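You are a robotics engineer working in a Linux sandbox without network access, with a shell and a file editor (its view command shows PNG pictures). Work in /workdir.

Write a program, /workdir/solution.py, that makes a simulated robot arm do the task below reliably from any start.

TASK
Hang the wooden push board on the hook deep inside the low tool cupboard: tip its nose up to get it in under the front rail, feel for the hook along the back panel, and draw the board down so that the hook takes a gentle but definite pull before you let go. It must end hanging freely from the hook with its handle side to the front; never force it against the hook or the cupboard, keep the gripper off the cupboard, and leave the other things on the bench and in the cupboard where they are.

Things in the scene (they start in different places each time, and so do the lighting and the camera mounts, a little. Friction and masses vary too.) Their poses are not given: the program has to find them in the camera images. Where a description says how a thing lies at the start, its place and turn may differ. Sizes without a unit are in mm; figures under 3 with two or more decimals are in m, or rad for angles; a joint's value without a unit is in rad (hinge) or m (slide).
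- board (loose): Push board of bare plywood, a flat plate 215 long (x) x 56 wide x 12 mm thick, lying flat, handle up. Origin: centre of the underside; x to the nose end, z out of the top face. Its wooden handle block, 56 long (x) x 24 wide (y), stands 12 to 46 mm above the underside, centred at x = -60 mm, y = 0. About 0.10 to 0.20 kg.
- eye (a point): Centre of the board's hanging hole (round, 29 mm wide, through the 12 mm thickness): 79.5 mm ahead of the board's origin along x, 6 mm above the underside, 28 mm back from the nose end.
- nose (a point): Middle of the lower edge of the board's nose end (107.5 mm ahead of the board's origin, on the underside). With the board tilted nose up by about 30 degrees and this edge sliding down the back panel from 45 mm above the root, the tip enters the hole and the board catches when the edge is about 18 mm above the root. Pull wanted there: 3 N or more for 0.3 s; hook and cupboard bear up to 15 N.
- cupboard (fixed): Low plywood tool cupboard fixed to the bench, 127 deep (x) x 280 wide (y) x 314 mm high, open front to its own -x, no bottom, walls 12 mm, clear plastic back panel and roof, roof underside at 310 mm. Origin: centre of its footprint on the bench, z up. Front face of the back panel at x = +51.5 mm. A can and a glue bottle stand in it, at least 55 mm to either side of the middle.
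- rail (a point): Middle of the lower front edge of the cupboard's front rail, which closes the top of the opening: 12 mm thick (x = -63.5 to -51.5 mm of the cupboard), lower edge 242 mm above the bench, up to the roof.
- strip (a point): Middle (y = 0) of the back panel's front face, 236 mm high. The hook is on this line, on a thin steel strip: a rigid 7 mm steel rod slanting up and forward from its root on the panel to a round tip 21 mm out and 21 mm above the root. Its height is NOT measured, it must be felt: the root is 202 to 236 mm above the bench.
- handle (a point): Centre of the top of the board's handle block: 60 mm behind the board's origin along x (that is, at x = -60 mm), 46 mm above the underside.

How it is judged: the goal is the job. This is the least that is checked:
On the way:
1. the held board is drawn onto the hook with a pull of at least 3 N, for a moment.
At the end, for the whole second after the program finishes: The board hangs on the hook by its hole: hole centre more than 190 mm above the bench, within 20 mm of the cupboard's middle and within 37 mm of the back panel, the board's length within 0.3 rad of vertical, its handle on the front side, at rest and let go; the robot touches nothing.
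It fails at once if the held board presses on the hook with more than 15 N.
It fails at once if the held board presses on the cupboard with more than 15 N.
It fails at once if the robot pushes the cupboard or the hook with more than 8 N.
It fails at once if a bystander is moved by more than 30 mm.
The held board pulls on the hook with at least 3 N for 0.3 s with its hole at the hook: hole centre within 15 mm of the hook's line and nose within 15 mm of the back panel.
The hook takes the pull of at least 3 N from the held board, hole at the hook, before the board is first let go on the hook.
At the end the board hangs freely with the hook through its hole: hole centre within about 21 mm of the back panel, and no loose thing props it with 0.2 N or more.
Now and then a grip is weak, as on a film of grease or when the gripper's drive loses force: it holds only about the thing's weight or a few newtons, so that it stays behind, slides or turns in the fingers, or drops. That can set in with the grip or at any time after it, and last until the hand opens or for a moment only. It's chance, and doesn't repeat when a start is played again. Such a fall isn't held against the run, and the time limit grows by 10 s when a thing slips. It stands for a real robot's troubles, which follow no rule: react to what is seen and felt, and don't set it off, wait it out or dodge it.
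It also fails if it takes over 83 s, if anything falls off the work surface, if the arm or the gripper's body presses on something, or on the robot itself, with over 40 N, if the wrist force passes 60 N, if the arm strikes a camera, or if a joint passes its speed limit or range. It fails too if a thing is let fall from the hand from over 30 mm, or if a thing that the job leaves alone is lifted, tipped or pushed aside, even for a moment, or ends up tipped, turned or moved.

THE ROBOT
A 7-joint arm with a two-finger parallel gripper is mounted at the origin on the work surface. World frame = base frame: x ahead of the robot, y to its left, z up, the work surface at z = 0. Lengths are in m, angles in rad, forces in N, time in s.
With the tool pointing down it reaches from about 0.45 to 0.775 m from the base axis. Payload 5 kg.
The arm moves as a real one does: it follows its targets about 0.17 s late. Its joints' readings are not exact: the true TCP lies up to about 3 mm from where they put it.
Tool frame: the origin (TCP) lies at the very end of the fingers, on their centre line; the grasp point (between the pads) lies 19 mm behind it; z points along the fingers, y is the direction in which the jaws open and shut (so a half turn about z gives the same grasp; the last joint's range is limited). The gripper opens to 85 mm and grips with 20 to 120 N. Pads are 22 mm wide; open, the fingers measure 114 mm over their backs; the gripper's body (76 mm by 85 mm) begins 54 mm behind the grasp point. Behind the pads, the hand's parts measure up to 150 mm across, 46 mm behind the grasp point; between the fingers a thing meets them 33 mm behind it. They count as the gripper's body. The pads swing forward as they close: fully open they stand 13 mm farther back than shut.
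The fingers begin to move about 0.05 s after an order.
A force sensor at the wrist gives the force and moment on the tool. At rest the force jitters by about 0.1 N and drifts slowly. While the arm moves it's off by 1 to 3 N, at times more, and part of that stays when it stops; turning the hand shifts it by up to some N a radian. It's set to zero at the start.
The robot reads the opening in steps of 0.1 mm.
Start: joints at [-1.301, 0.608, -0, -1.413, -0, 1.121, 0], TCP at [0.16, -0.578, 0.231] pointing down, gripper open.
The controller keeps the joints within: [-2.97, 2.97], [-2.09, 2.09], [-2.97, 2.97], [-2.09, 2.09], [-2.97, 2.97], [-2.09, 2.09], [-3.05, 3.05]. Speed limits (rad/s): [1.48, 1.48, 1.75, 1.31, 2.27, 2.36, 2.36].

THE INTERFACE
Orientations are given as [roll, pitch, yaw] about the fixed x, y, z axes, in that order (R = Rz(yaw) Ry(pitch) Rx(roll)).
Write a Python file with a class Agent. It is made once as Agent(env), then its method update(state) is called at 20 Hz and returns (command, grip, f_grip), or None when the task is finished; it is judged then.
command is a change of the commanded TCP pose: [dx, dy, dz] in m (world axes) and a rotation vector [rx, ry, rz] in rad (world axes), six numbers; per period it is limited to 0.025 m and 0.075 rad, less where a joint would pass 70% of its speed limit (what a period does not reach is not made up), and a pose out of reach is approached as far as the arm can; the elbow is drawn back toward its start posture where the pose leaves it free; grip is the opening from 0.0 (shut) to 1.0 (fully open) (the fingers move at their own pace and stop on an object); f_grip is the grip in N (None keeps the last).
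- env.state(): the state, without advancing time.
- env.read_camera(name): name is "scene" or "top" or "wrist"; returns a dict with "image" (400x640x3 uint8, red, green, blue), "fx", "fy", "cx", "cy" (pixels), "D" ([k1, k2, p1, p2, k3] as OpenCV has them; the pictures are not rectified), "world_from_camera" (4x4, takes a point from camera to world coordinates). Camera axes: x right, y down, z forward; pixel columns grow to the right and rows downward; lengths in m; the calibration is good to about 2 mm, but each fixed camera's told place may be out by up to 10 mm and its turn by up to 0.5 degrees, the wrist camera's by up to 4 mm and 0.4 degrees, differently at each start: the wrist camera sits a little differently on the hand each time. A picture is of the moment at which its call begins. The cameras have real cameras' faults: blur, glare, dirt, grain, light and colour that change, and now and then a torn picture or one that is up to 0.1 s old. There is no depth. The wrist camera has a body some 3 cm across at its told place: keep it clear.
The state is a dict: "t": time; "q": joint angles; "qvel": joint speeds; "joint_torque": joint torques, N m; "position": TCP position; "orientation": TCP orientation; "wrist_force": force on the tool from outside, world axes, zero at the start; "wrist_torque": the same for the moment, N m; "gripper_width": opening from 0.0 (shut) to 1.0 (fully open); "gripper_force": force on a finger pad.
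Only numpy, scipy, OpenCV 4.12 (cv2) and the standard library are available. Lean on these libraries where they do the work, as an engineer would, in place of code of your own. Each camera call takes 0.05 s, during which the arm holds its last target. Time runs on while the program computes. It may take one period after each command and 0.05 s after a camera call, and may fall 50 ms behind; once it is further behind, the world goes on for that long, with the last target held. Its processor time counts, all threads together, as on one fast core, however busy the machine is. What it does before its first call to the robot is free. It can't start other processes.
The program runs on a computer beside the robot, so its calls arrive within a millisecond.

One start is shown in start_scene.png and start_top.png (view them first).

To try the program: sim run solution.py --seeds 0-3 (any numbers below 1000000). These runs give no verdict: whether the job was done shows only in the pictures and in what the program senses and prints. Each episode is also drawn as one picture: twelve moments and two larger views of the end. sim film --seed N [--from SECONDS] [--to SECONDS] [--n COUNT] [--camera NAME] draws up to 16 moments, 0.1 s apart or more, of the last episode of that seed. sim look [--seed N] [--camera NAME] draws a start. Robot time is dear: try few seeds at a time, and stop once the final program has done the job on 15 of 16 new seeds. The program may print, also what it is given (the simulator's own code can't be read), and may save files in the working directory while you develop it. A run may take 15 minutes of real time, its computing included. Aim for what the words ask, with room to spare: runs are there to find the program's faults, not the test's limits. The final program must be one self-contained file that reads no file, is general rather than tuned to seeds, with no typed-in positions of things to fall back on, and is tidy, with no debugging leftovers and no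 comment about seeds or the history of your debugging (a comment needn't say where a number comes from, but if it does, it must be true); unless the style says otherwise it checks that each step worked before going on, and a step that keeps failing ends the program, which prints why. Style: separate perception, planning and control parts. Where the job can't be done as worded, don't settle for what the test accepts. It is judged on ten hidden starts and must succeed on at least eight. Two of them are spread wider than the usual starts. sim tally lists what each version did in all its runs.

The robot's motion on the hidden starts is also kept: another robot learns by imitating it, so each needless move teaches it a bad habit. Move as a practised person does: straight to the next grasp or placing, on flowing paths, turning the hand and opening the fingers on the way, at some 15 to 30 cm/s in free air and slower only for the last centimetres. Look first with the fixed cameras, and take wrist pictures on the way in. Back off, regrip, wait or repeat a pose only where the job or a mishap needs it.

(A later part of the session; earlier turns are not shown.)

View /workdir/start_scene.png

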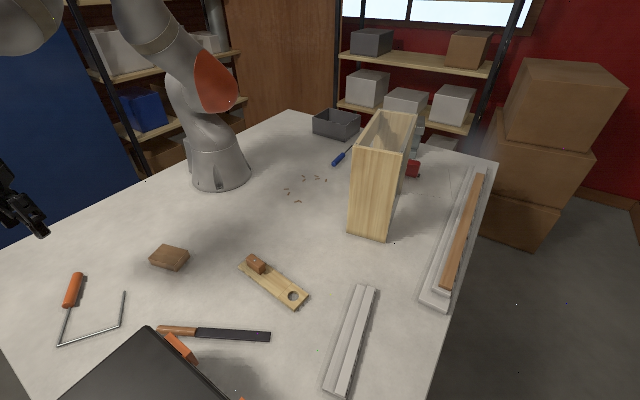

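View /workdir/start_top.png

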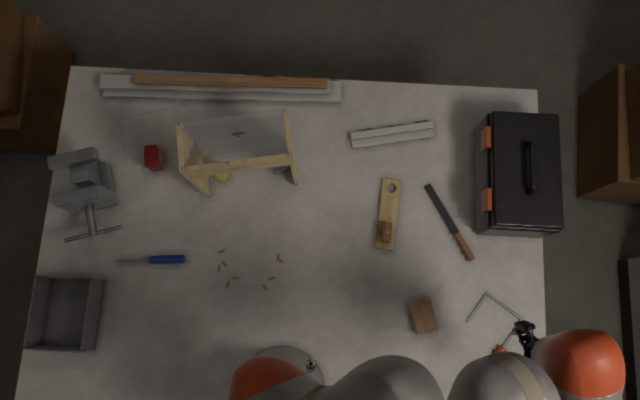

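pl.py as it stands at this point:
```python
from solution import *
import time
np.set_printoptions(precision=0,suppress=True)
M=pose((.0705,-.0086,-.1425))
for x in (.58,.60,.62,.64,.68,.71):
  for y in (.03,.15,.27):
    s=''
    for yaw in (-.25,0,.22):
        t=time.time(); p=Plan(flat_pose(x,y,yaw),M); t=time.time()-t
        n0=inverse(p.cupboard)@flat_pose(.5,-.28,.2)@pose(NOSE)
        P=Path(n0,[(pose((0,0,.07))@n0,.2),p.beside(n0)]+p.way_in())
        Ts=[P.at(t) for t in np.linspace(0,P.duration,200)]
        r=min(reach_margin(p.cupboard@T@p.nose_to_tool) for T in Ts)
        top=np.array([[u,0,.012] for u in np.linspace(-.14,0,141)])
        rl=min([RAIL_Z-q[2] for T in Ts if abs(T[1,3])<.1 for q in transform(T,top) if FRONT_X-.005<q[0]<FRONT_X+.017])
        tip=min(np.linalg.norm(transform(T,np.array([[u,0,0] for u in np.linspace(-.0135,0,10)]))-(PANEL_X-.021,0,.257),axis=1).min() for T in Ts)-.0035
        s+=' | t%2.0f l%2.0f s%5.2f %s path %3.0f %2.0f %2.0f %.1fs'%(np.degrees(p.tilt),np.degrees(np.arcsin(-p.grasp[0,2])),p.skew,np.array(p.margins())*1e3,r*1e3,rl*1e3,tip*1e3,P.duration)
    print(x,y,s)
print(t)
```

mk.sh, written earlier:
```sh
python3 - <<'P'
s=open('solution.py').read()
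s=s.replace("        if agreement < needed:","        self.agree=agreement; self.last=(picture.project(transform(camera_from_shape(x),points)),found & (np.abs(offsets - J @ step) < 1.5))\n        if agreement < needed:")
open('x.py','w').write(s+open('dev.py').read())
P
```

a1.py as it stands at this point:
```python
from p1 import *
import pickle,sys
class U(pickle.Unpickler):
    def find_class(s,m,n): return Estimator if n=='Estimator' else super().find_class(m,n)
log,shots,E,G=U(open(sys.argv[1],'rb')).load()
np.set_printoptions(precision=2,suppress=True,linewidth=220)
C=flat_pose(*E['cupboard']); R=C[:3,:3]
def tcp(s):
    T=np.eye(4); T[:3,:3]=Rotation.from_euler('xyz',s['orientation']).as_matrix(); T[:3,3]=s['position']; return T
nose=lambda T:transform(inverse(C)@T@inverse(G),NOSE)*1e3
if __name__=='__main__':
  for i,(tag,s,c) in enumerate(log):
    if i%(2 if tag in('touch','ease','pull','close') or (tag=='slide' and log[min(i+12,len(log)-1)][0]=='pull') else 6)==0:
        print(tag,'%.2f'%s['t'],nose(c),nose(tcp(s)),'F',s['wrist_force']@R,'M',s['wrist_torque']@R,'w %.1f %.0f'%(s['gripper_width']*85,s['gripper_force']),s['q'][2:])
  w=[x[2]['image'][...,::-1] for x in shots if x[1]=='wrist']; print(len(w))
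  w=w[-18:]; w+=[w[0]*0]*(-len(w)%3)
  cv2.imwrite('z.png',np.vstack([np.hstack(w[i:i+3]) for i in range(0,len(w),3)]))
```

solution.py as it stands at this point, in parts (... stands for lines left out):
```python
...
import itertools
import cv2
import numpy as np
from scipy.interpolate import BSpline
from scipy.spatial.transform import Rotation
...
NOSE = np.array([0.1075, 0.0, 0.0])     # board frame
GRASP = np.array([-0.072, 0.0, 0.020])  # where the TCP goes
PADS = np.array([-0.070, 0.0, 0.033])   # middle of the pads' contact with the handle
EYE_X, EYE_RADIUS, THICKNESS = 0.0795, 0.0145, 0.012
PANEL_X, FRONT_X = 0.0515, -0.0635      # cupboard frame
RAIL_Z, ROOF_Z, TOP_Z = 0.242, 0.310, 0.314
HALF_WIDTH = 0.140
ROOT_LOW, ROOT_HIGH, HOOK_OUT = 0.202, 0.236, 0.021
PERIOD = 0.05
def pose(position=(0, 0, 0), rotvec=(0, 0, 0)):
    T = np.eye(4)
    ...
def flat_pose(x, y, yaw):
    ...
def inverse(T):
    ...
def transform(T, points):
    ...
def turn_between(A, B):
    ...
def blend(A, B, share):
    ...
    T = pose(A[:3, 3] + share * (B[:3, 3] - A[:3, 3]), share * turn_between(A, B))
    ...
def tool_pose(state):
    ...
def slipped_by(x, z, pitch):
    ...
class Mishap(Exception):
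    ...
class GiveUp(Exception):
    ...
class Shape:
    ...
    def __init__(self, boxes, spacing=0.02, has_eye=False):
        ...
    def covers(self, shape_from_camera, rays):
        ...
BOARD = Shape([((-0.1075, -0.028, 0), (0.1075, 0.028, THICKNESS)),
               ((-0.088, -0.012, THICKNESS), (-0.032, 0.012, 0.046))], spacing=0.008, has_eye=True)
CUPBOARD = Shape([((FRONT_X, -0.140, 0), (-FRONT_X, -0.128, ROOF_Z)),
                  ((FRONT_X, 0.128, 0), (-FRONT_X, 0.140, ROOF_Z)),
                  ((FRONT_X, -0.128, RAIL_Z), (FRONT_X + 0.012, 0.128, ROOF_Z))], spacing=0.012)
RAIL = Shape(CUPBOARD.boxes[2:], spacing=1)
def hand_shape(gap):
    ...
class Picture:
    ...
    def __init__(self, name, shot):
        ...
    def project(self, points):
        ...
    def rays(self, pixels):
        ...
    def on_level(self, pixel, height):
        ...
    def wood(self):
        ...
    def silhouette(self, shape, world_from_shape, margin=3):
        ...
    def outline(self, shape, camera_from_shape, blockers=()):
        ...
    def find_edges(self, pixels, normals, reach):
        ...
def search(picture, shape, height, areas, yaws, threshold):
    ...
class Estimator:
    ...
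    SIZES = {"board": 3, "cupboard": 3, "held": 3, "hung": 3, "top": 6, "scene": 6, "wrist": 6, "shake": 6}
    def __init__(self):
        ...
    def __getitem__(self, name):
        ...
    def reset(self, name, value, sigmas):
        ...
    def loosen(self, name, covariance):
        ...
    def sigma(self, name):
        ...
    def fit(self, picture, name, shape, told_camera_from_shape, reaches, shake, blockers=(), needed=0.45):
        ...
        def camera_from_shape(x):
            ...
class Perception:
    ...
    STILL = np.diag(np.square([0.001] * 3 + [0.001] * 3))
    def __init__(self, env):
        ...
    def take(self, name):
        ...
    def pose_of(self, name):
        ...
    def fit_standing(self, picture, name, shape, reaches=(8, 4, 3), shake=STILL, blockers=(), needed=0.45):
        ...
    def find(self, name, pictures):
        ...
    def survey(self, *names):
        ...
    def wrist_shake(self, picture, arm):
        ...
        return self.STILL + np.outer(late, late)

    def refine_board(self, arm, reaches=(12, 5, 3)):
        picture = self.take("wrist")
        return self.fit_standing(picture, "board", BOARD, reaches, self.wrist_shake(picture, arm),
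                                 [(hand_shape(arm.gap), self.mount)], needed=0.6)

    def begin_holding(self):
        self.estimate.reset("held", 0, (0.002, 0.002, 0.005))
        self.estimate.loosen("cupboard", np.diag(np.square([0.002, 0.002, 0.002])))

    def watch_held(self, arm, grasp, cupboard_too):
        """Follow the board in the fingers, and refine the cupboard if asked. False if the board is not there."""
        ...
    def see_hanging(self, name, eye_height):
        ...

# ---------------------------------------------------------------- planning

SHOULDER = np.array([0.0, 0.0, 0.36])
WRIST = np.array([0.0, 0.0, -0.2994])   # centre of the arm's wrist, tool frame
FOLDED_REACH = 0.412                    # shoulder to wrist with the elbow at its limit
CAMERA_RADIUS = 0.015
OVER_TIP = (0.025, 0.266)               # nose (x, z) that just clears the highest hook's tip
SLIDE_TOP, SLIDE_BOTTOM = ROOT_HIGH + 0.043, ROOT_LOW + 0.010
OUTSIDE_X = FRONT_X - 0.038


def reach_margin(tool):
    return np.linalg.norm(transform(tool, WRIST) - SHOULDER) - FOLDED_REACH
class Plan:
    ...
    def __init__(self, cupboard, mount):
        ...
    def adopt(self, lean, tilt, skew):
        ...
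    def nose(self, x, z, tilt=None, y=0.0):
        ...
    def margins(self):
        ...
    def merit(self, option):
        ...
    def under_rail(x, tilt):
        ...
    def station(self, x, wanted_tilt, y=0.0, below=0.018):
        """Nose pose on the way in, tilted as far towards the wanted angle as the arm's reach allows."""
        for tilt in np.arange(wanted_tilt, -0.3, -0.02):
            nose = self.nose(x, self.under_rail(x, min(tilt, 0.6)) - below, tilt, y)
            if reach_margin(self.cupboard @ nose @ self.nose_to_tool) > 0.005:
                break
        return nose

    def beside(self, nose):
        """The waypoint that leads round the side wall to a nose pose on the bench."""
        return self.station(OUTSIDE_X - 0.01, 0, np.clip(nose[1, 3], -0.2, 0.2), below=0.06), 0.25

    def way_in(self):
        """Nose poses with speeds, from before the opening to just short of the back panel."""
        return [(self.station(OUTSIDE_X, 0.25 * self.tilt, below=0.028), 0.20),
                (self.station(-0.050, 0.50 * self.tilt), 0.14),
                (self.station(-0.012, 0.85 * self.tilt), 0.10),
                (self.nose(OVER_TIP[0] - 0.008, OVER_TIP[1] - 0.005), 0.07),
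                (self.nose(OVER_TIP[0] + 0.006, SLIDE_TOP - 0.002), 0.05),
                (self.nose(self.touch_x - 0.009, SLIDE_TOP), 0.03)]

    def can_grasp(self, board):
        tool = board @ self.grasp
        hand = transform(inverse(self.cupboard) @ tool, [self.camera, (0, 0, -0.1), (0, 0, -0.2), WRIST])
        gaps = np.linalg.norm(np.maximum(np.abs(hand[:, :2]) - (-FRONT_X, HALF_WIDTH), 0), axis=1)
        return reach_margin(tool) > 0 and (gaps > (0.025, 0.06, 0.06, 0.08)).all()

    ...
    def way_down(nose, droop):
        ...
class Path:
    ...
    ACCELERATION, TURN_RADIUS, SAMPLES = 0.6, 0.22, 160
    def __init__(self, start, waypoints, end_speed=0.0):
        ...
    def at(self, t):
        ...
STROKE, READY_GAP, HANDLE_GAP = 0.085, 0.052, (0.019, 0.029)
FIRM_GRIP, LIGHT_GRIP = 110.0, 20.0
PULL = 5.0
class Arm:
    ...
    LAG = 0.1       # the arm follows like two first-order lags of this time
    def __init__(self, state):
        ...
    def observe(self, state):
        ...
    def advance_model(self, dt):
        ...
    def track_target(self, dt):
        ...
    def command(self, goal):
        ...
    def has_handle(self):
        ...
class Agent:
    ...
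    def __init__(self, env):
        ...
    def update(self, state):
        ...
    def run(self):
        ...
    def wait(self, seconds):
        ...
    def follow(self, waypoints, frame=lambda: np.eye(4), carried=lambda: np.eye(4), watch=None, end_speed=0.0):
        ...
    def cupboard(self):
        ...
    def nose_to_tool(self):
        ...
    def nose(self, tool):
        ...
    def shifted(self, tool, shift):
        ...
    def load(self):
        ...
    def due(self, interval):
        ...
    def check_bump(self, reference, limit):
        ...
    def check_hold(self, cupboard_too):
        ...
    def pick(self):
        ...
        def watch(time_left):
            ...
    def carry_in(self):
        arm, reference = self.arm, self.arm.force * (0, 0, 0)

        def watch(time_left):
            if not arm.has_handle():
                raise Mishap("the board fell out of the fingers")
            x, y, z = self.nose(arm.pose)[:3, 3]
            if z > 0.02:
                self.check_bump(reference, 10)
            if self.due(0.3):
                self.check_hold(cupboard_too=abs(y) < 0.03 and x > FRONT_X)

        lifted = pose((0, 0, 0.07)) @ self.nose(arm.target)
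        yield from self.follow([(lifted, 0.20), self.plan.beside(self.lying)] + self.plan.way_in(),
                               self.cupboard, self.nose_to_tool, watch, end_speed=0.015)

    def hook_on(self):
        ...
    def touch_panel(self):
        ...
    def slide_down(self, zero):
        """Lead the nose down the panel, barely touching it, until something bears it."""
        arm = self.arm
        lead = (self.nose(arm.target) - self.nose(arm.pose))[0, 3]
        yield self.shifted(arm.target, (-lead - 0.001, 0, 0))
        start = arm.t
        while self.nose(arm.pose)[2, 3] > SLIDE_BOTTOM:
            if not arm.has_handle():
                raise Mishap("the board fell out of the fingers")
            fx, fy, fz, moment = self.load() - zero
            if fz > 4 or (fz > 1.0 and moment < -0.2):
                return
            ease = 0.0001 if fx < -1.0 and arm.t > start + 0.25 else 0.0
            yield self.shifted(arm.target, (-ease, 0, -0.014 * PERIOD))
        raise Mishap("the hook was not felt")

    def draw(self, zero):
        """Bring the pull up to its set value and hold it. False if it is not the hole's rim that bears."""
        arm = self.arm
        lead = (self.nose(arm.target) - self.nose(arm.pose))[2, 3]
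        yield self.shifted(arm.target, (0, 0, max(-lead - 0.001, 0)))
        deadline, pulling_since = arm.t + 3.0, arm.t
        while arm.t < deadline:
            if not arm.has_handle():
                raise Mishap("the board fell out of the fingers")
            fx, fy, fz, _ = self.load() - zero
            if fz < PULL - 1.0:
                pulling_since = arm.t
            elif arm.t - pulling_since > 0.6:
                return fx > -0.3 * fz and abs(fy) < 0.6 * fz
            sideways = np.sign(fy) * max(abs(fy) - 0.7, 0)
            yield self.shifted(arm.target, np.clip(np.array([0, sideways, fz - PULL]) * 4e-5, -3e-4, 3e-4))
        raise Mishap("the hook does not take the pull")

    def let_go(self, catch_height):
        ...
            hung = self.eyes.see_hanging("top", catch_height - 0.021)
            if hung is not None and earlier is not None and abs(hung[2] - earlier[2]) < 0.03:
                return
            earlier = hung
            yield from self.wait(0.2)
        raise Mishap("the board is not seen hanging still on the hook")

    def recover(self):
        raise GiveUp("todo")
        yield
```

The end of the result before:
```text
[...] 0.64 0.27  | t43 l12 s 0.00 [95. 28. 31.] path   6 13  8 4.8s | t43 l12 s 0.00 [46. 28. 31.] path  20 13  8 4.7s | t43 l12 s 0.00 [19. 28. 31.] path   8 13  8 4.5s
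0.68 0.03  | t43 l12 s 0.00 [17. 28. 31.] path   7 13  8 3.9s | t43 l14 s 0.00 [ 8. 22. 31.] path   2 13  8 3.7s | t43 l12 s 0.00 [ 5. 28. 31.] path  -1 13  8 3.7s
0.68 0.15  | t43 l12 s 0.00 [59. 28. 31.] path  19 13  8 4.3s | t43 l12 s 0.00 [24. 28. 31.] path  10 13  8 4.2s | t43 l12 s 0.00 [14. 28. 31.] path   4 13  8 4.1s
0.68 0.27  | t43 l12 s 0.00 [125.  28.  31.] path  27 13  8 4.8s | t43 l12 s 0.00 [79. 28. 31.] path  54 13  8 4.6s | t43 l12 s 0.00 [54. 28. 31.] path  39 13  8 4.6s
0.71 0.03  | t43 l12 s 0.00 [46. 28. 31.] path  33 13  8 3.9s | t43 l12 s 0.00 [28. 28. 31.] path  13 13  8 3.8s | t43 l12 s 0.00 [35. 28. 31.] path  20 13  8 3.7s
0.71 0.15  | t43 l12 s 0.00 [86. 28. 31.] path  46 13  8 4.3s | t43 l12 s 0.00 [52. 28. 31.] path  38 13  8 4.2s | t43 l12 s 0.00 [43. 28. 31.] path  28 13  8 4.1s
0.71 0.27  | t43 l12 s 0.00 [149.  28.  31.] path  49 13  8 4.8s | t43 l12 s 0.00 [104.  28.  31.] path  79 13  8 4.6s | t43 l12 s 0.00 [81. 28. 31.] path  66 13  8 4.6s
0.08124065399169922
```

```bash
cd /workdir; python3 - <<'E'
s=open('solution.py').read()
s=s.replace("OVER_TIP = (0.025, 0.266)               # nose (x, z) that just clears the highest hook's tip","OVER_TIP = (0.021, 0.262)               # nose (x, z) on its way over the highest hook's tip")
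s=s.replace("self.nose(OVER_TIP[0] - 0.008, OVER_TIP[1] - 0.005)","self.nose(*OVER_TIP)").replace("self.nose(OVER_TIP[0] + 0.006, SLIDE_TOP - 0.002)","self.nose(OVER_TIP[0] + 0.012, SLIDE_TOP - 0.001)")
s=s.replace("self.nose_to_tool) > 0.005:","self.nose_to_tool) > 0.008:")
s=s.replace('''        return reach_margin(tool) > 0 and (gaps''','''        outwards = board[:2, 0] @ tool[:2, 3] / np.linalg.norm(tool[:2, 3])
        return reach_margin(tool) > 0 and outwards > -0.7 and (gaps''')
a=s.index("    def recover(self)")
s=s[:a]+'''    def recover(self):
        """Leave the cupboard, lay the board down if it is still in the hand, and find it anew."""
        arm, plan = self.arm, self.plan
        droop = 1.1 if self.misses else np.clip(self.eyes.estimate["held"][2] + 0.1, 0.1, 1.1)
        self.eyes.estimate.reset("held", 0, (0.002, 0.002, 0.005))
        way_out = plan.way_out(self.nose(arm.target)) if self.lying is not None else []
        if self.lying is not None and arm.has_handle():
            yield from self.put_back(way_out, droop)
            way_out = plan.way_out(self.nose(arm.target))
        arm.opening = READY_GAP
        yield from self.wait(0.3)
        if way_out:
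            yield from self.follow(way_out, self.cupboard, self.nose_to_tool)
        elif arm.target[2, 3] < 0.1:
            yield from self.follow([(pose((0, 0, 0.07)) @ arm.target, 0.2)])
        yield from self.wait(0.3)
        if not self.eyes.find_board_again(arm):
            aside = plan.station(OUTSIDE_X - 0.01, 0, -0.3)
            yield from self.follow([(aside, 0.25)], self.cupboard, self.nose_to_tool)
            yield from self.wait(0.3)
            if not self.eyes.find_board_again(arm):
                raise GiveUp("the board does not lie handle up anywhere in view")

    def put_back(self, way_out, droop):
        """Carry the board back to where it lay and lower it; a light grip lets the bench turn it flat."""
        arm = self.arm
        here = self.nose(arm.target)
        if np.linalg.norm((here - self.lying)[:2, 3]) > 0.1:
            way_out = way_out + [self.plan.beside(self.lying, here[2, 3] - 0.01)]
        else:
            droop = min(droop, np.arcsin(np.clip(here[2, 3] / 0.19, 0, 1)))

        def watch(_):
            if arm.force[2] > 5:
                arm.grip = LIGHT_GRIP
            return not arm.has_handle() or np.linalg.norm(arm.force) > 18

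        yield from self.follow(way_out + self.plan.way_down(self.lying, droop), self.cupboard, self.nose_to_tool, watch)
        yield from self.wait(0.15)
'''
s=s.replace('''    def beside(self, nose):
        """The waypoint that leads round the side wall to a nose pose on the bench."""
        return self.station(OUTSIDE_X - 0.01, 0, np.clip(nose[1, 3], -0.2, 0.2), below=0.06), 0.25
''','''    def beside(self, nose, height=0.17):
        """The waypoint that leads round the side wall, to or from a nose pose on the bench."""
        below = self.under_rail(OUTSIDE_X, 0) - min(height, 0.2)
        return self.station(OUTSIDE_X - 0.01, 0, np.clip(nose[1, 3], -0.2, 0.2), below), 0.25
''')
s=s.replace('''    def can_grasp(''','''    def way_out(self, nose):
        """The part of the way in that lies behind a nose pose, reversed."""
        if abs(nose[1, 3]) > 0.03 or nose[2, 3] < 0.15:
            return []
        way = [(T, speed) for T, speed in self.way_in()[::-1] if T[0, 3] < nose[0, 3]]
        if nose[0, 3] > self.touch_x - 0.009:
            way = [(self.nose(nose[0, 3] - 0.002, SLIDE_TOP), 0.05)] * 2 + way
        return way

    def can_grasp(''')
s=s.replace('''    def begin_holding(''','''    def find_board_again(self, arm):
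        """Look for the board where it lay before, then all over the bench."""
        self.estimate.reset("board", self.estimate["board"], (0.015, 0.015, 0.08))
        return self.refine_board(arm, (25, 12, 5, 3)) or not self.survey("board")

    def begin_holding(''')
s=s.replace("arm, reference = self.arm, self.arm.force * (0, 0, 0)","arm = self.arm").replace("self.check_bump(reference, 10)","self.check_bump(np.zeros(3), 10)")
open('solution.py','w').write(s)
E
python3 pl.py | cut -c1-170 | head -12; sh mk.sh; sim run x.py --seeds 0-3
```

```text
0.58 0.03  | t31 l18 s-0.12 [ 5. -1. 10.] path  -3 -0  7 4.0s | t31 l18 s-0.12 [-18.  -1.  10.] path -13 -0  7 3.9s | t31 l18 s 0.12 [-9.  1. 10.] path  -5 -0  7 3.7s
0.58 0.15  | t37 l14 s-0.06 [ 7. 17. 20.] path  -6 11  8 4.4s | t31 l16 s-0.12 [ 8.  4. 10.] path  -0 -0  7 4.2s | t31 l18 s-0.12 [-2. -1. 10.] path   2 -0  7 4.0s
0.58 0.27  | t43 l12 s 0.00 [50. 28. 31.] path   6 13  8 4.9s | t43 l16 s 0.00 [11. 17. 31.] path   3 13  8 4.6s | t41 l16 s-0.12 [ 4. 16. 27.] path   5 14  8 4.5s
0.6 0.03  | t31 l14 s-0.12 [ 7. 10. 10.] path  -2 -0  7 3.9s | t31 l18 s-0.12 [ 1. -1. 10.] path   3 -0  7 3.8s | t33 l18 s 0.12 [ 1.  4. 13.] path   3  4  7 3.6s
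0.6 0.15  | t39 l14 s 0.00 [ 5. 18. 23.] path  -1 14  8 4.3s | t33 l14 s-0.12 [ 8. 12. 13.] path  -4  4  7 4.1s | t31 l16 s 0.12 [ 4.  6. 10.] path   5 -0  7 4.0s
0.6 0.27  | t43 l12 s 0.00 [64. 28. 31.] path   3 13  8 4.8s | t43 l12 s 0.00 [11. 28. 31.] path   4 13  8 4.6s | t37 l14 s 0.00 [12. 16. 20.] path  11 11  8 4.5s
0.62 0.03  | t35 l14 s-0.12 [10. 15. 16.] path  -5  7  8 3.9s | t31 l16 s 0.12 [ 5.  6. 10.] path   7 -0  7 3.7s | t35 l16 s 0.12 [ 3. 12. 16.] path   5  7  7 3.6s
0.62 0.15  | t43 l12 s 0.00 [ 4. 28. 31.] path   0 13  8 4.3s | t41 l16 s-0.12 [ 5. 16. 27.] path   2 14  8 4.1s | t33 l14 s 0.12 [ 4. 15. 13.] path   5  4  7 4.0s
0.62 0.27  | t43 l12 s 0.00 [78. 28. 31.] path   5 13  8 4.8s | t43 l12 s 0.00 [27. 28. 31.] path   7 13  8 4.6s | t43 l14 s 0.00 [ 7. 22. 31.] path   7 13  8 4.5s
0.64 0.03  | t37 l14 s 0.00 [ 4. 16. 20.] path  -1 12  8 3.9s | t33 l14 s 0.06 [ 4. 13. 13.] path   6  4  7 3.7s | t35 l14 s 0.06 [ 6. 16. 16.] path   7  7  7 3.6s
0.64 0.15  | t43 l12 s 0.00 [21. 28. 31.] path   7 13  8 4.3s | t39 l14 s 0.00 [ 6. 18. 23.] path   7 14  8 4.1s | t37 l14 s-0.06 [ 4. 17. 20.] path   6 11  8 4.0s
0.64 0.27  | t43 l12 s 0.00 [93. 28. 31.] path   6 13  8 4.8s | t43 l12 s 0.00 [42. 28. 31.] path  20 13  8 4.6s | t43 l12 s 0.00 [15. 28. 31.] path  12 13  8 4.5s
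seed 0: ran (14.26 s, 0.21 s of it while the program computed)
  peaks (forces smoothed over 0.04 s; joint_speed as a share of its limit): {'wrist_N': 27.79, 'joint_speed': 0.43}
  printed:
    The board hangs on the hook (12.9 s).
    227113 @0.1 pick@0.4 carry_in@4.0 touch_panel@8.0 slide_down@8.4 draw@10.8 let_go@11.4 @12.9
    tilt 43 lean 12 skew 0.00 margins [ 9.6 27.9 31.2] q4 -2.066 q6 0.24 held [  0.   -0.4 -46.9] minsq 107.31792211532593
    touch [ 45.5   0.1 279. ] maxF 8.0 catch [ 44.8   0.3 248.6] F [ 3.5  0.1  4.5 -1.4] max 6.4
    fits tcu68 scu64 sbo100 tbo100 wbo100 wbo100 wbo90 wbo93 wbo88 whe100 whe100 whe96 whe96 whe100 whe85 whe100 whe100 whe96 whe100 wcu76 whe96 wcu70 whe75 wcu75 whe62 wcu66 whe61 wcu50 thu95 thu95
seed 1: ran (14.42 s, 0.22 s of it while the program computed)
  peaks (forces smoothed over 0.04 s; joint_speed as a share of its limit): {'wrist_N': 25.0, 'joint_speed': 0.34}
  printed:
    The board hangs on the hook (13.1 s).
    221526 @0.1 pick@0.4 carry_in@3.7 touch_panel@8.2 slide_down@8.8 draw@10.5 let_go@11.6 @13.1
    tilt 43 lean 14 skew 0.00 margins [ 8.5 22.3 31.2] q4 -2.043 q6 0.21 held [  0.   -0.3 -38.8] minsq 106.9488537311554
    touch [ 47.4   0.1 278.8] maxF 4.5 catch [ 46.8   0.1 256.7] F [ 4.1 -0.2  4.9 -1.4] max 6.4
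    fits tcu96 scu84 sbo100 tbo98 wbo65 wbo100 wbo100 wbo100 wbo93 whe100 whe100 whe96 whe92 whe96 whe100 whe96 whe100 whe100 whe100 whe96 whe92 wcu75 whe92 wcu67 whe100 wcu79 whe100 wcu80 thu100 thu100
seed 2: ran (15.76 s, 0.16 s of it while the program computed)
  peaks (forces smoothed over 0.04 s; joint_speed as a share of its limit): {'wrist_N': 25.98, 'joint_speed': 0.4}
  printed:
    The board hangs on the hook (14.4 s).
    222851 @0.1 pick@0.4 carry_in@3.9 touch_panel@7.7 slide_down@8.6 draw@11.9 let_go@12.9 @14.4
    tilt 35 lean 14 skew -0.12 margins [ 7.5 15.1 16.1] q4 -2.081 q6 0.41 held [  0.    0.4 -21.6] minsq 107.38450884819031
    touch [ 45.9  -1.  278.9] maxF 3.7 catch [ 45.3  -0.9 234.3] F [ 4.2 -0.7  4.6 -1.5] max 6.3
    fits tcu91 scu86 sbo100 tbo100 wbo92 wbo100 wbo100 wbo100 wbo93 whe100 whe100 whe100 whe100 whe100 whe100 whe100 whe100 whe96 whe100 wcu84 whe100 wcu66 whe96 wcu67 whe100 wcu69 thu90 thu88
seed 3: ran (15.4 s, 0.15 s of it while the program computed)
  peaks (forces smoothed over 0.04 s; joint_speed as a share of its limit): {'wrist_N': 26.67, 'joint_speed': 0.43}
  printed:
    The board hangs on the hook (14.1 s).
    251291 @0.1 pick@0.3 carry_in@4.0 touch_panel@8.0 slide_down@8.9 draw@11.8 let_go@12.6 @14.1
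    tilt 37 lean 14 skew -0.06 margins [ 5.  17.1 19.6] q4 -2.060 q6 0.31 held [-0.  -0.2 -2.3] minsq 107.3682188987732
    touch [ 48.3  -0.6 278.8] maxF 2.0 catch [ 47.7  -0.5 240.8] F [ 4.  -0.2  4.6 -1.4] max 6.1
    fits tcu90 scu85 sbo100 tbo99 wbo100 wbo100 wbo66 wbo100 wbo89 whe100 whe100 whe100 whe100 whe100 whe100 whe100 whe100 whe100 whe100 wcu96 whe96 wcu87 whe100 wcu83 whe100 wcu81 whe100 wcu73 thu95 thu94
seed 0 drawn, picture: /workdir/pics/film_33_0.png
seed 1 drawn, picture: /workdir/pics/film_33_1.png
seed 2 drawn, picture: /workdir/pics/film_33_2.png
seed 3 drawn, picture: /workdir/pics/film_33_3.png
4 run
```

```bash
cd /workdir; cat > a3.py <<'E'
import pickle,sys,numpy as np,cv2
np.set_printoptions(precision=1,suppress=True,linewidth=220)
log,shots,fits=pickle.load(open(f'd/r{sys.argv[1]}.pkl','rb'))
a,b=float(sys.argv[2]),float(sys.argv[3]); k=int(sys.argv[4]) if len(sys.argv)>4 else 1
for tag,s,c,m,F,h,res in [l for l in log if a<=l[1]['t']<=b][::k]:
    print(tag.split('/')[-1],'%.2f'%s['t'],c,m,F[:3],'%.2f'%F[3],'w %.1f %.0f'%(s['gripper_width']*85,s['gripper_force']),'res',res)
if len(sys.argv)>5:
  ims={}
  for i,t,cam,name,ok,ag,v,last in fits:
    print(t,cam,name,ok,'%.2f'%ag,v*1e3)
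    if a<=t<=b and shots[i][1]==cam:
        im=ims.setdefault(i,shots[i][2]['image'][...,::-1].copy()); cv2.putText(im,str(t),(5,390),0,.7,(0,255,255),2)
        if last is not None:
          for u,o in zip(*last): cv2.circle(im,tuple(np.int32(u+.5)),1,(0,255,0) if o else (0,0,255),-1)
  w=list(ims.values()); w=w[::max(1,(len(w)+11)//12)]; w+=[w[0]*0]*(-len(w)%3)
  cv2.imwrite('z.png',np.vstack([np.hstack(w[i:i+3]) for i in range(0,len(w),3)]))
E
python3 a3.py 227113 3.2 4.5; python3 a3.py 227113 3.9 9 3 v;  python3 a3.py 221526 0 0.5 30 v 2>/dev/null >o.txt; cat o.txt; python3 a3.py 227113 3.9 9 3 v >/dev/null
```

View /workdir/z.png

```text
pick 3.21 [  47.4 -340.    19.8] [  47.1 -340.6   47.5] [-0.9 -1.1  0.5] -0.18 w 51.9 0 res [ 0.4  0.3 -0.1]
pick 3.26 [  47.4 -340.    15.5] [  47.3 -340.5   41.4] [ 0.2 -0.1  0.9] -0.18 w 51.9 0 res [0.4 0.1 0.2]
pick 3.31 [  47.5 -339.9   11.5] [  47.4 -340.3   34.8] [ 0.4 -1.1 -0.6] -0.19 w 51.9 0 res [ 0.3  0.1 -0.4]
pick 3.36 [  47.5 -339.9    8. ] [  47.4 -340.1   28.7] [-0.4 -1.3 -0.9] -0.18 w 51.9 0 res [ 0.2  0.1 -0.9]
pick 3.41 [  47.5 -339.9    4.8] [  47.5 -340.1   23.3] [-1.2 -0.9  0. ] -0.18 w 51.9 0 res [ 0.2  0.1 -1.1]
pick 3.46 [  47.5 -339.9    1.9] [  47.4 -340.    18.4] [-0.6 -0.2 -0.1] -0.18 w 51.9 0 res [ 0.1  0.1 -1.3]
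pick 3.51 [  47.5 -339.9    0.4] [  47.5 -339.9   14. ] [-0.2  0.  -1. ] -0.20 w 51.9 0 res [ 0.1  0.1 -1.3]
pick 3.56 [  47.5 -339.9   -0. ] [  47.5 -339.9   10.2] [-0.  -1.2 -0.8] -0.19 w 51.9 0 res [ 0.1  0.1 -1.4]
pick 3.61 [  47.5 -339.9   -0. ] [  47.5 -339.9    6.9] [-0.8 -0.2 -1.7] -0.20 w 51.9 0 res [ 0.1  0.1 -1.5]
pick 3.66 [  47.5 -339.9   -0. ] [  47.5 -339.8    4.4] [-0.8 -0.8 -1.1] -0.20 w 51.9 0 res [ 0.   0.1 -1.5]
pick 3.71 [  47.5 -339.9   -0. ] [  47.5 -339.8    2.7] [-0.6 -0.8 -0.7] -0.19 w 46.1 0 res [-0.   0.1 -1.4]
pick 3.76 [  47.5 -339.9   -0. ] [  47.4 -339.8    1.6] [-0.4 -0.4 -0.4] -0.19 w 38.8 0 res [-0.   0.1 -1.2]
pick 3.81 [  47.5 -339.9   -0. ] [  47.5 -339.8    0.9] [-0.5 -0.6 -0.6] -0.19 w 31.3 0 res [-0.   0.1 -0.9]
pick 3.86 [  47.5 -339.9   -0. ] [  47.5 -339.9    0.5] [ 1.  -0.8  2.4] -0.02 w 23.8 2 res [-0.   0.  -0.7]
pick 3.91 [  47.5 -339.9   -0. ] [  47.6 -339.9    0.7] [-3.1  2.2 22.6] 1.34 w 22.2 107 res [ 0.1  0.  -0.1]
carry_in 3.96 [  47.8 -340.3    3.7] [  48.  -340.6    2.9] [-4.   2.6 26.2] 1.64 w 22.2 107 res [ 0.1 -0.   0.2]
carry_in 4.06 [  47.5 -340.     8. ] [  48.  -340.6    2.9] [-4.3  2.8 26.3] 1.70 w 22.2 108 res [ 0.1 -0.1 -0. ]
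carry_in 4.11 [  47.1 -339.6   12.8] [  48.  -340.5    3. ] [-1.3  0.   5.5] 0.27 w 22.2 107 res [ 0.1 -0.1 -0.5]
carry_in 4.16 [  46.1 -338.8   19.2] [  47.8 -340.4    3.7] [-0.4 -1.5 -3.3] -0.19 w 22.2 108 res [ 0.1 -0.1 -1.2]
carry_in 4.21 [  44.5 -337.3   27. ] [  47.5 -340.2    5.7] [ 0.1 -0.7 -2.6] -0.18 w 22.2 108 res [ 0.  -0.2 -1.4]
carry_in 4.26 [  42.1 -335.    36.4] [  47.2 -339.8    9.7] [ 0.3 -1.4 -2.3] -0.20 w 22.2 108 res [ 0.1 -0.3 -1.5]
carry_in 4.36 [  35.4 -329.2   51.9] [  46.1 -338.5   19. ] [-0.3 -0.8 -2.3] -0.21 w 22.2 108 res [ 0.6 -1.  -1.7]
carry_in 4.41 [  29.9 -324.4   61.8] [  45.1 -337.7   23.7] [-0.2 -1.  -3.6] -0.24 w 22.2 108 res [ 1.  -1.8 -2.6]
carry_in 4.46 [  24.8 -319.9   69.4] [  43.  -336.    30.5] [ 1.5 -1.2 -4.5] -0.28 w 22.2 108 res [ 1.2 -2.3 -2.7]
pick 3.91 [  47.5 -339.9   -0. ] [  47.6 -339.9    0.7] [-3.1  2.2 22.6] 1.34 w 22.2 107 res [ 0.1  0.  -0.1]
carry_in 4.11 [  47.1 -339.6   12.8] [  48.  -340.5    3. ] [-1.3  0.   5.5] 0.27 w 22.2 107 res [ 0.1 -0.1 -0.5]
carry_in 4.26 [  42.1 -335.    36.4] [  47.2 -339.8    9.7] [ 0.3 -1.4 -2.3] -0.20 w 22.2 108 res [ 0.1 -0.3 -1.5]
carry_in 4.46 [  24.8 -319.9   69.4] [  43.  -336.    30.5] [ 1.5 -1.2 -4.5] -0.28 w 22.2 108 res [ 1.2 -2.3 -2.7]
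carry_in 4.66 [   3.8 -301.3   93.2] [  27.5 -321.4   65.4] [ 0.1 -0.7 -0.8] -0.16 w 22.2 108 res [ 1.1 -1.1  0.9]
carry_in 4.81 [ -20.7 -279.8  112.7] [  12.3 -308.    84.4] [ 0.3 -2.9 -2.3] -0.25 w 22.2 108 res [ 1.6 -1.9  0.2]
carry_in 5.01 [ -48.4 -254.   130.8] [ -14.2 -284.3  108.5] [ 1.6 -2.2 -1.8] -0.26 w 22.2 108 res [ 1.2 -0.9  0.7]
carry_in 5.16 [ -70.8 -227.1  145.8] [ -36.  -263.7  123.5] [-2.1 -2.6 -4.4] -0.22 w 22.2 108 res [ 0.9 -0.2  0.6]
carry_in 5.36 [ -92.  -188.5  162.9] [ -62.9 -234.2  141.6] [-0.1 -2.1 -1.6] -0.26 w 22.2 108 res [ 0.7 -1.2  0.3]
carry_in 5.56 [-103.  -150.2  175.1] [ -86.4 -193.7  160.2] [-1.2  1.6  0.5] -0.10 w 22.2 108 res [0.2 1.4 1. ]
carry_in 5.71 [-106.8 -111.3  184. ] [ -97.  -164.7  170.3] [ 0.3 -2.5 -0.1] -0.15 w 22.2 108 res [ 0.2 -0.5  0.5]
carry_in 5.91 [-104.   -67.6  191.2] [-104.4 -120.5  181.7] [-0.2 -2.4 -0.9] -0.08 w 22.2 108 res [-0.3 -0.1  0.6]
carry_in 6.06 [-99.3 -36.9 197.1] [-103.5  -85.9  188.7] [-0.   0.7 -1.5] -0.06 w 22.2 108 res [0.5 0.3 0.2]
carry_in 6.26 [-83.9  -3.  204.9] [-99.3 -46.6 195.5] [-2.2 -2.8 -0.8] 0.06 w 22.2 108 res [-0.7 -1.3  0.3]
carry_in 6.46 [-53.4  -0.  213. ] [-83.9 -11.  203.9] [-0.9  1.4 -2.3] 0.16 w 22.2 108 res [-0.5  2.6  0.3]
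carry_in 6.61 [-35.1  -0.  221.2] [-64.9  -3.2 209.4] [-1.  -0.1 -1.9] 0.26 w 22.2 108 res [-0.5  1.3 -0.3]
carry_in 6.81 [-16.1  -0.9 233.9] [-40.   -3.5 220.1] [-0.6 -1.  -1.7] 0.47 w 22.2 108 res [-0.1 -0.4 -0.8]
carry_in 6.96 [ -4.5  -0.1 242.3] [-23.9  -2.3 229.2] [-0.8 -0.7 -1.5] 0.51 w 22.2 108 res [ 1.1 -1.  -1. ]
carry_in 7.16 [  9.4  -0.1 252.9] [ -7.8  -1.  239.7] [-0.7  1.4 -0. ] 0.66 w 22.2 108 res [-0.1 -0.4 -0.7]
carry_in 7.36 [ 20.3   0.1 263.2] [  6.9  -0.3 251.6] [ 0.2 -0.3 -1.7] 0.72 w 22.2 108 res [ 0.8 -0.5 -0.7]
carry_in 7.51 [ 26.9   0.  270.1] [ 15.4  -0.1 258.7] [-0.7  0.1 -2.5] 0.76 w 22.2 108 res [ 0.3 -0.3 -0.7]
carry_in 7.71 [ 34.9   0.1 277.1] [ 24.7   0.2 268.6] [-1.2  0.4 -2.5] 0.85 w 22.2 108 res [ 0.3 -0.2 -0.8]
carry_in 7.86 [ 40.5   0.3 279. ] [ 31.4   0.5 274.6] [ 0.1 -0.  -1. ] 0.79 w 22.2 108 res [ 0.3 -0.   0. ]
touch_panel 8.06 [ 43.9   0.2 279.2] [ 38.6   0.3 278.2] [-0.3  0.1 -2.1] 0.80 w 22.2 108 res [ 0.1 -0.   0.2]
touch_panel 8.21 [ 46.    0.2 279.2] [ 42.4   0.2 278.9] [-0.9 -0.  -1.5] 0.80 w 22.2 108 res [ 0.2 -0.1  0.1]
touch_panel 8.36 [ 47.4   0.2 279.2] [ 44.9   0.2 279.1] [-0.9 -0.9 -1.8] 0.88 w 22.2 108 res [ 0.2 -0.1  0. ]
slide_down 8.51 [ 44.5   0.2 277.8] [ 45.8   0.2 278.7] [-5.8  0.2 -2. ] 1.29 w 22.2 108 res [ 0.1 -0.1 -0.3]
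slide_down 8.66 [ 44.5   0.2 275.7] [ 44.9   0.2 278.2] [-0.7 -0.7 -2.1] 0.80 w 22.2 108 res [-0.1  0.   0. ]
slide_down 8.81 [ 44.5   0.2 273.6] [ 44.5   0.2 276.5] [-0.3 -0.2 -2. ] 0.82 w 22.2 108 res [-0.1 -0.  -0.1]
slide_down 8.96 [ 44.5   0.2 271.5] [ 44.5   0.2 274.5] [-0.4 -0.6 -1.8] 0.80 w 22.2 108 res [-0.1 -0.  -0.1]
0.1 top cupboard True 0.68 [ 660.6  104.4 -197.3]
0.1 scene cupboard True 0.64 [ 657.6  106.3 -205.7]
0.1 scene board True 1.00 [ 532.1 -266.7  284. ]
0.1 top board True 1.00 [ 531.7 -266.1  275.9]
2.06 wrist board True 1.00 [ 529.8 -266.2  278.6]
2.31 wrist board True 1.00 [ 529.4 -265.6  281.7]
2.56 wrist board True 0.90 [ 529.5 -265.4  283.1]
2.81 wrist board True 0.94 [ 530.  -265.1  284.2]
3.06 wrist board True 0.88 [ 530.5 -265.1  285.1]
3.96 wrist held True 1.00 [-0.   0.9 -7.6]
4.26 wrist held True 1.00 [ -0.    1.  -11.3]
4.56 wrist held True 0.96 [ -0.   1. -16.]
4.86 wrist held True 0.96 [ -0.    0.9 -18. ]
5.16 wrist held True 1.00 [ -0.    0.8 -16.8]
5.46 wrist held True 0.86 [  0.    0.6 -18. ]
5.76 wrist held True 1.00 [  0.    0.5 -19.7]
6.06 wrist held True 1.00 [  0.    0.4 -23.6]
6.36 wrist held True 0.96 [  0.    0.2 -26.4]
6.66 wrist held True 1.00 [  0.    0.2 -33.2]
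6.66 wrist cupboard True 0.77 [ 656.6  110.9 -202.7]
6.96 wrist held True 0.96 [  0.    0.1 -34.5]
6.96 wrist cupboard True 0.71 [ 657.2  110.5 -200.6]
7.26 wrist held True 0.75 [  0.    0.  -39.2]
7.26 wrist cupboard True 0.75 [ 657.3  110.2 -199.6]
7.56 wrist held True 0.62 [  0.   -0.  -44.4]
7.56 wrist cupboard True 0.67 [ 657.1  110.  -198.9]
7.86 wrist held True 0.61 [  0.   -0.2 -46.9]
7.86 wrist cupboard True 0.50 [ 656.9  109.7 -198.4]
12.71 top hung True 0.96 [ -0.1 226.6  -1.4]
12.91 top hung True 0.96 [ -0.1 226.7  -1. ]
 0.05 [-618.  -821.   255.3] [-618.  -821.   255.3] [-0.   0.   0.1] 0.00 w 85.0 0 res [0. 0. 0.]
0.1 top cupboard True 0.97 [657.4 174.2 186.4]
0.1 scene cupboard True 0.84 [662.2 172.1 185.2]
0.1 scene board True 1.00 [ 492.8 -336.1 -116.6]
0.1 top board True 0.99 [ 492.7 -334.2 -120.7]
1.82 wrist board True 0.66 [ 491.1 -333.5 -120.5]
2.07 wrist board True 1.00 [ 490.6 -333.1 -118.4]
2.32 wrist board True 1.00 [ 490.6 -332.6 -115. ]
2.57 wrist board True 1.00 [ 491.1 -332.  -112.5]
2.82 wrist board True 0.94 [ 491.2 -332.4 -113.3]
3.72 wrist held True 1.00 [-0.   0.5 -5.4]
4.02 wrist held True 1.00 [ -0.    0.5 -10.1]
4.32 wrist held True 0.96 [ -0.    0.5 -14.9]
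4.62 wrist held True 0.93 [ -0.    0.5 -18.2]
4.92 wrist held True 0.96 [ -0.    0.4 -19.6]
5.22 wrist held True 1.00 [ -0.    0.4 -19.6]
5.52 wrist held True 0.96 [ -0.    0.4 -19.2]
5.82 wrist held True 1.00 [  0.    0.3 -18.8]
6.12 wrist held True 1.00 [  0.    0.3 -20.4]
6.42 wrist held True 1.00 [  0.    0.2 -22.4]
6.72 wrist held True 0.96 [  0.    0.1 -28.7]
7.02 wrist held True 0.93 [  0.    0.1 -34.8]
7.02 wrist cupboard True 0.75 [662.5 170.6 186.8]
7.32 wrist held True 0.93 [ -0.    0.2 -38.4]
7.32 wrist cupboard True 0.67 [663.5 170.4 187.7]
7.62 wrist held True 1.00 [ -0.    0.3 -39. ]
7.62 wrist cupboard True 0.79 [663.4 169.8 189.7]
7.92 wrist held True 1.00 [ -0.   -0.  -39.2]
7.92 wrist cupboard True 0.81 [663.6 169.5 190.5]
12.87 top hung True 1.00 [  0.1 234.3   2.8]
13.07 top hung True 1.00 [  0.  234.3   3.4]
```

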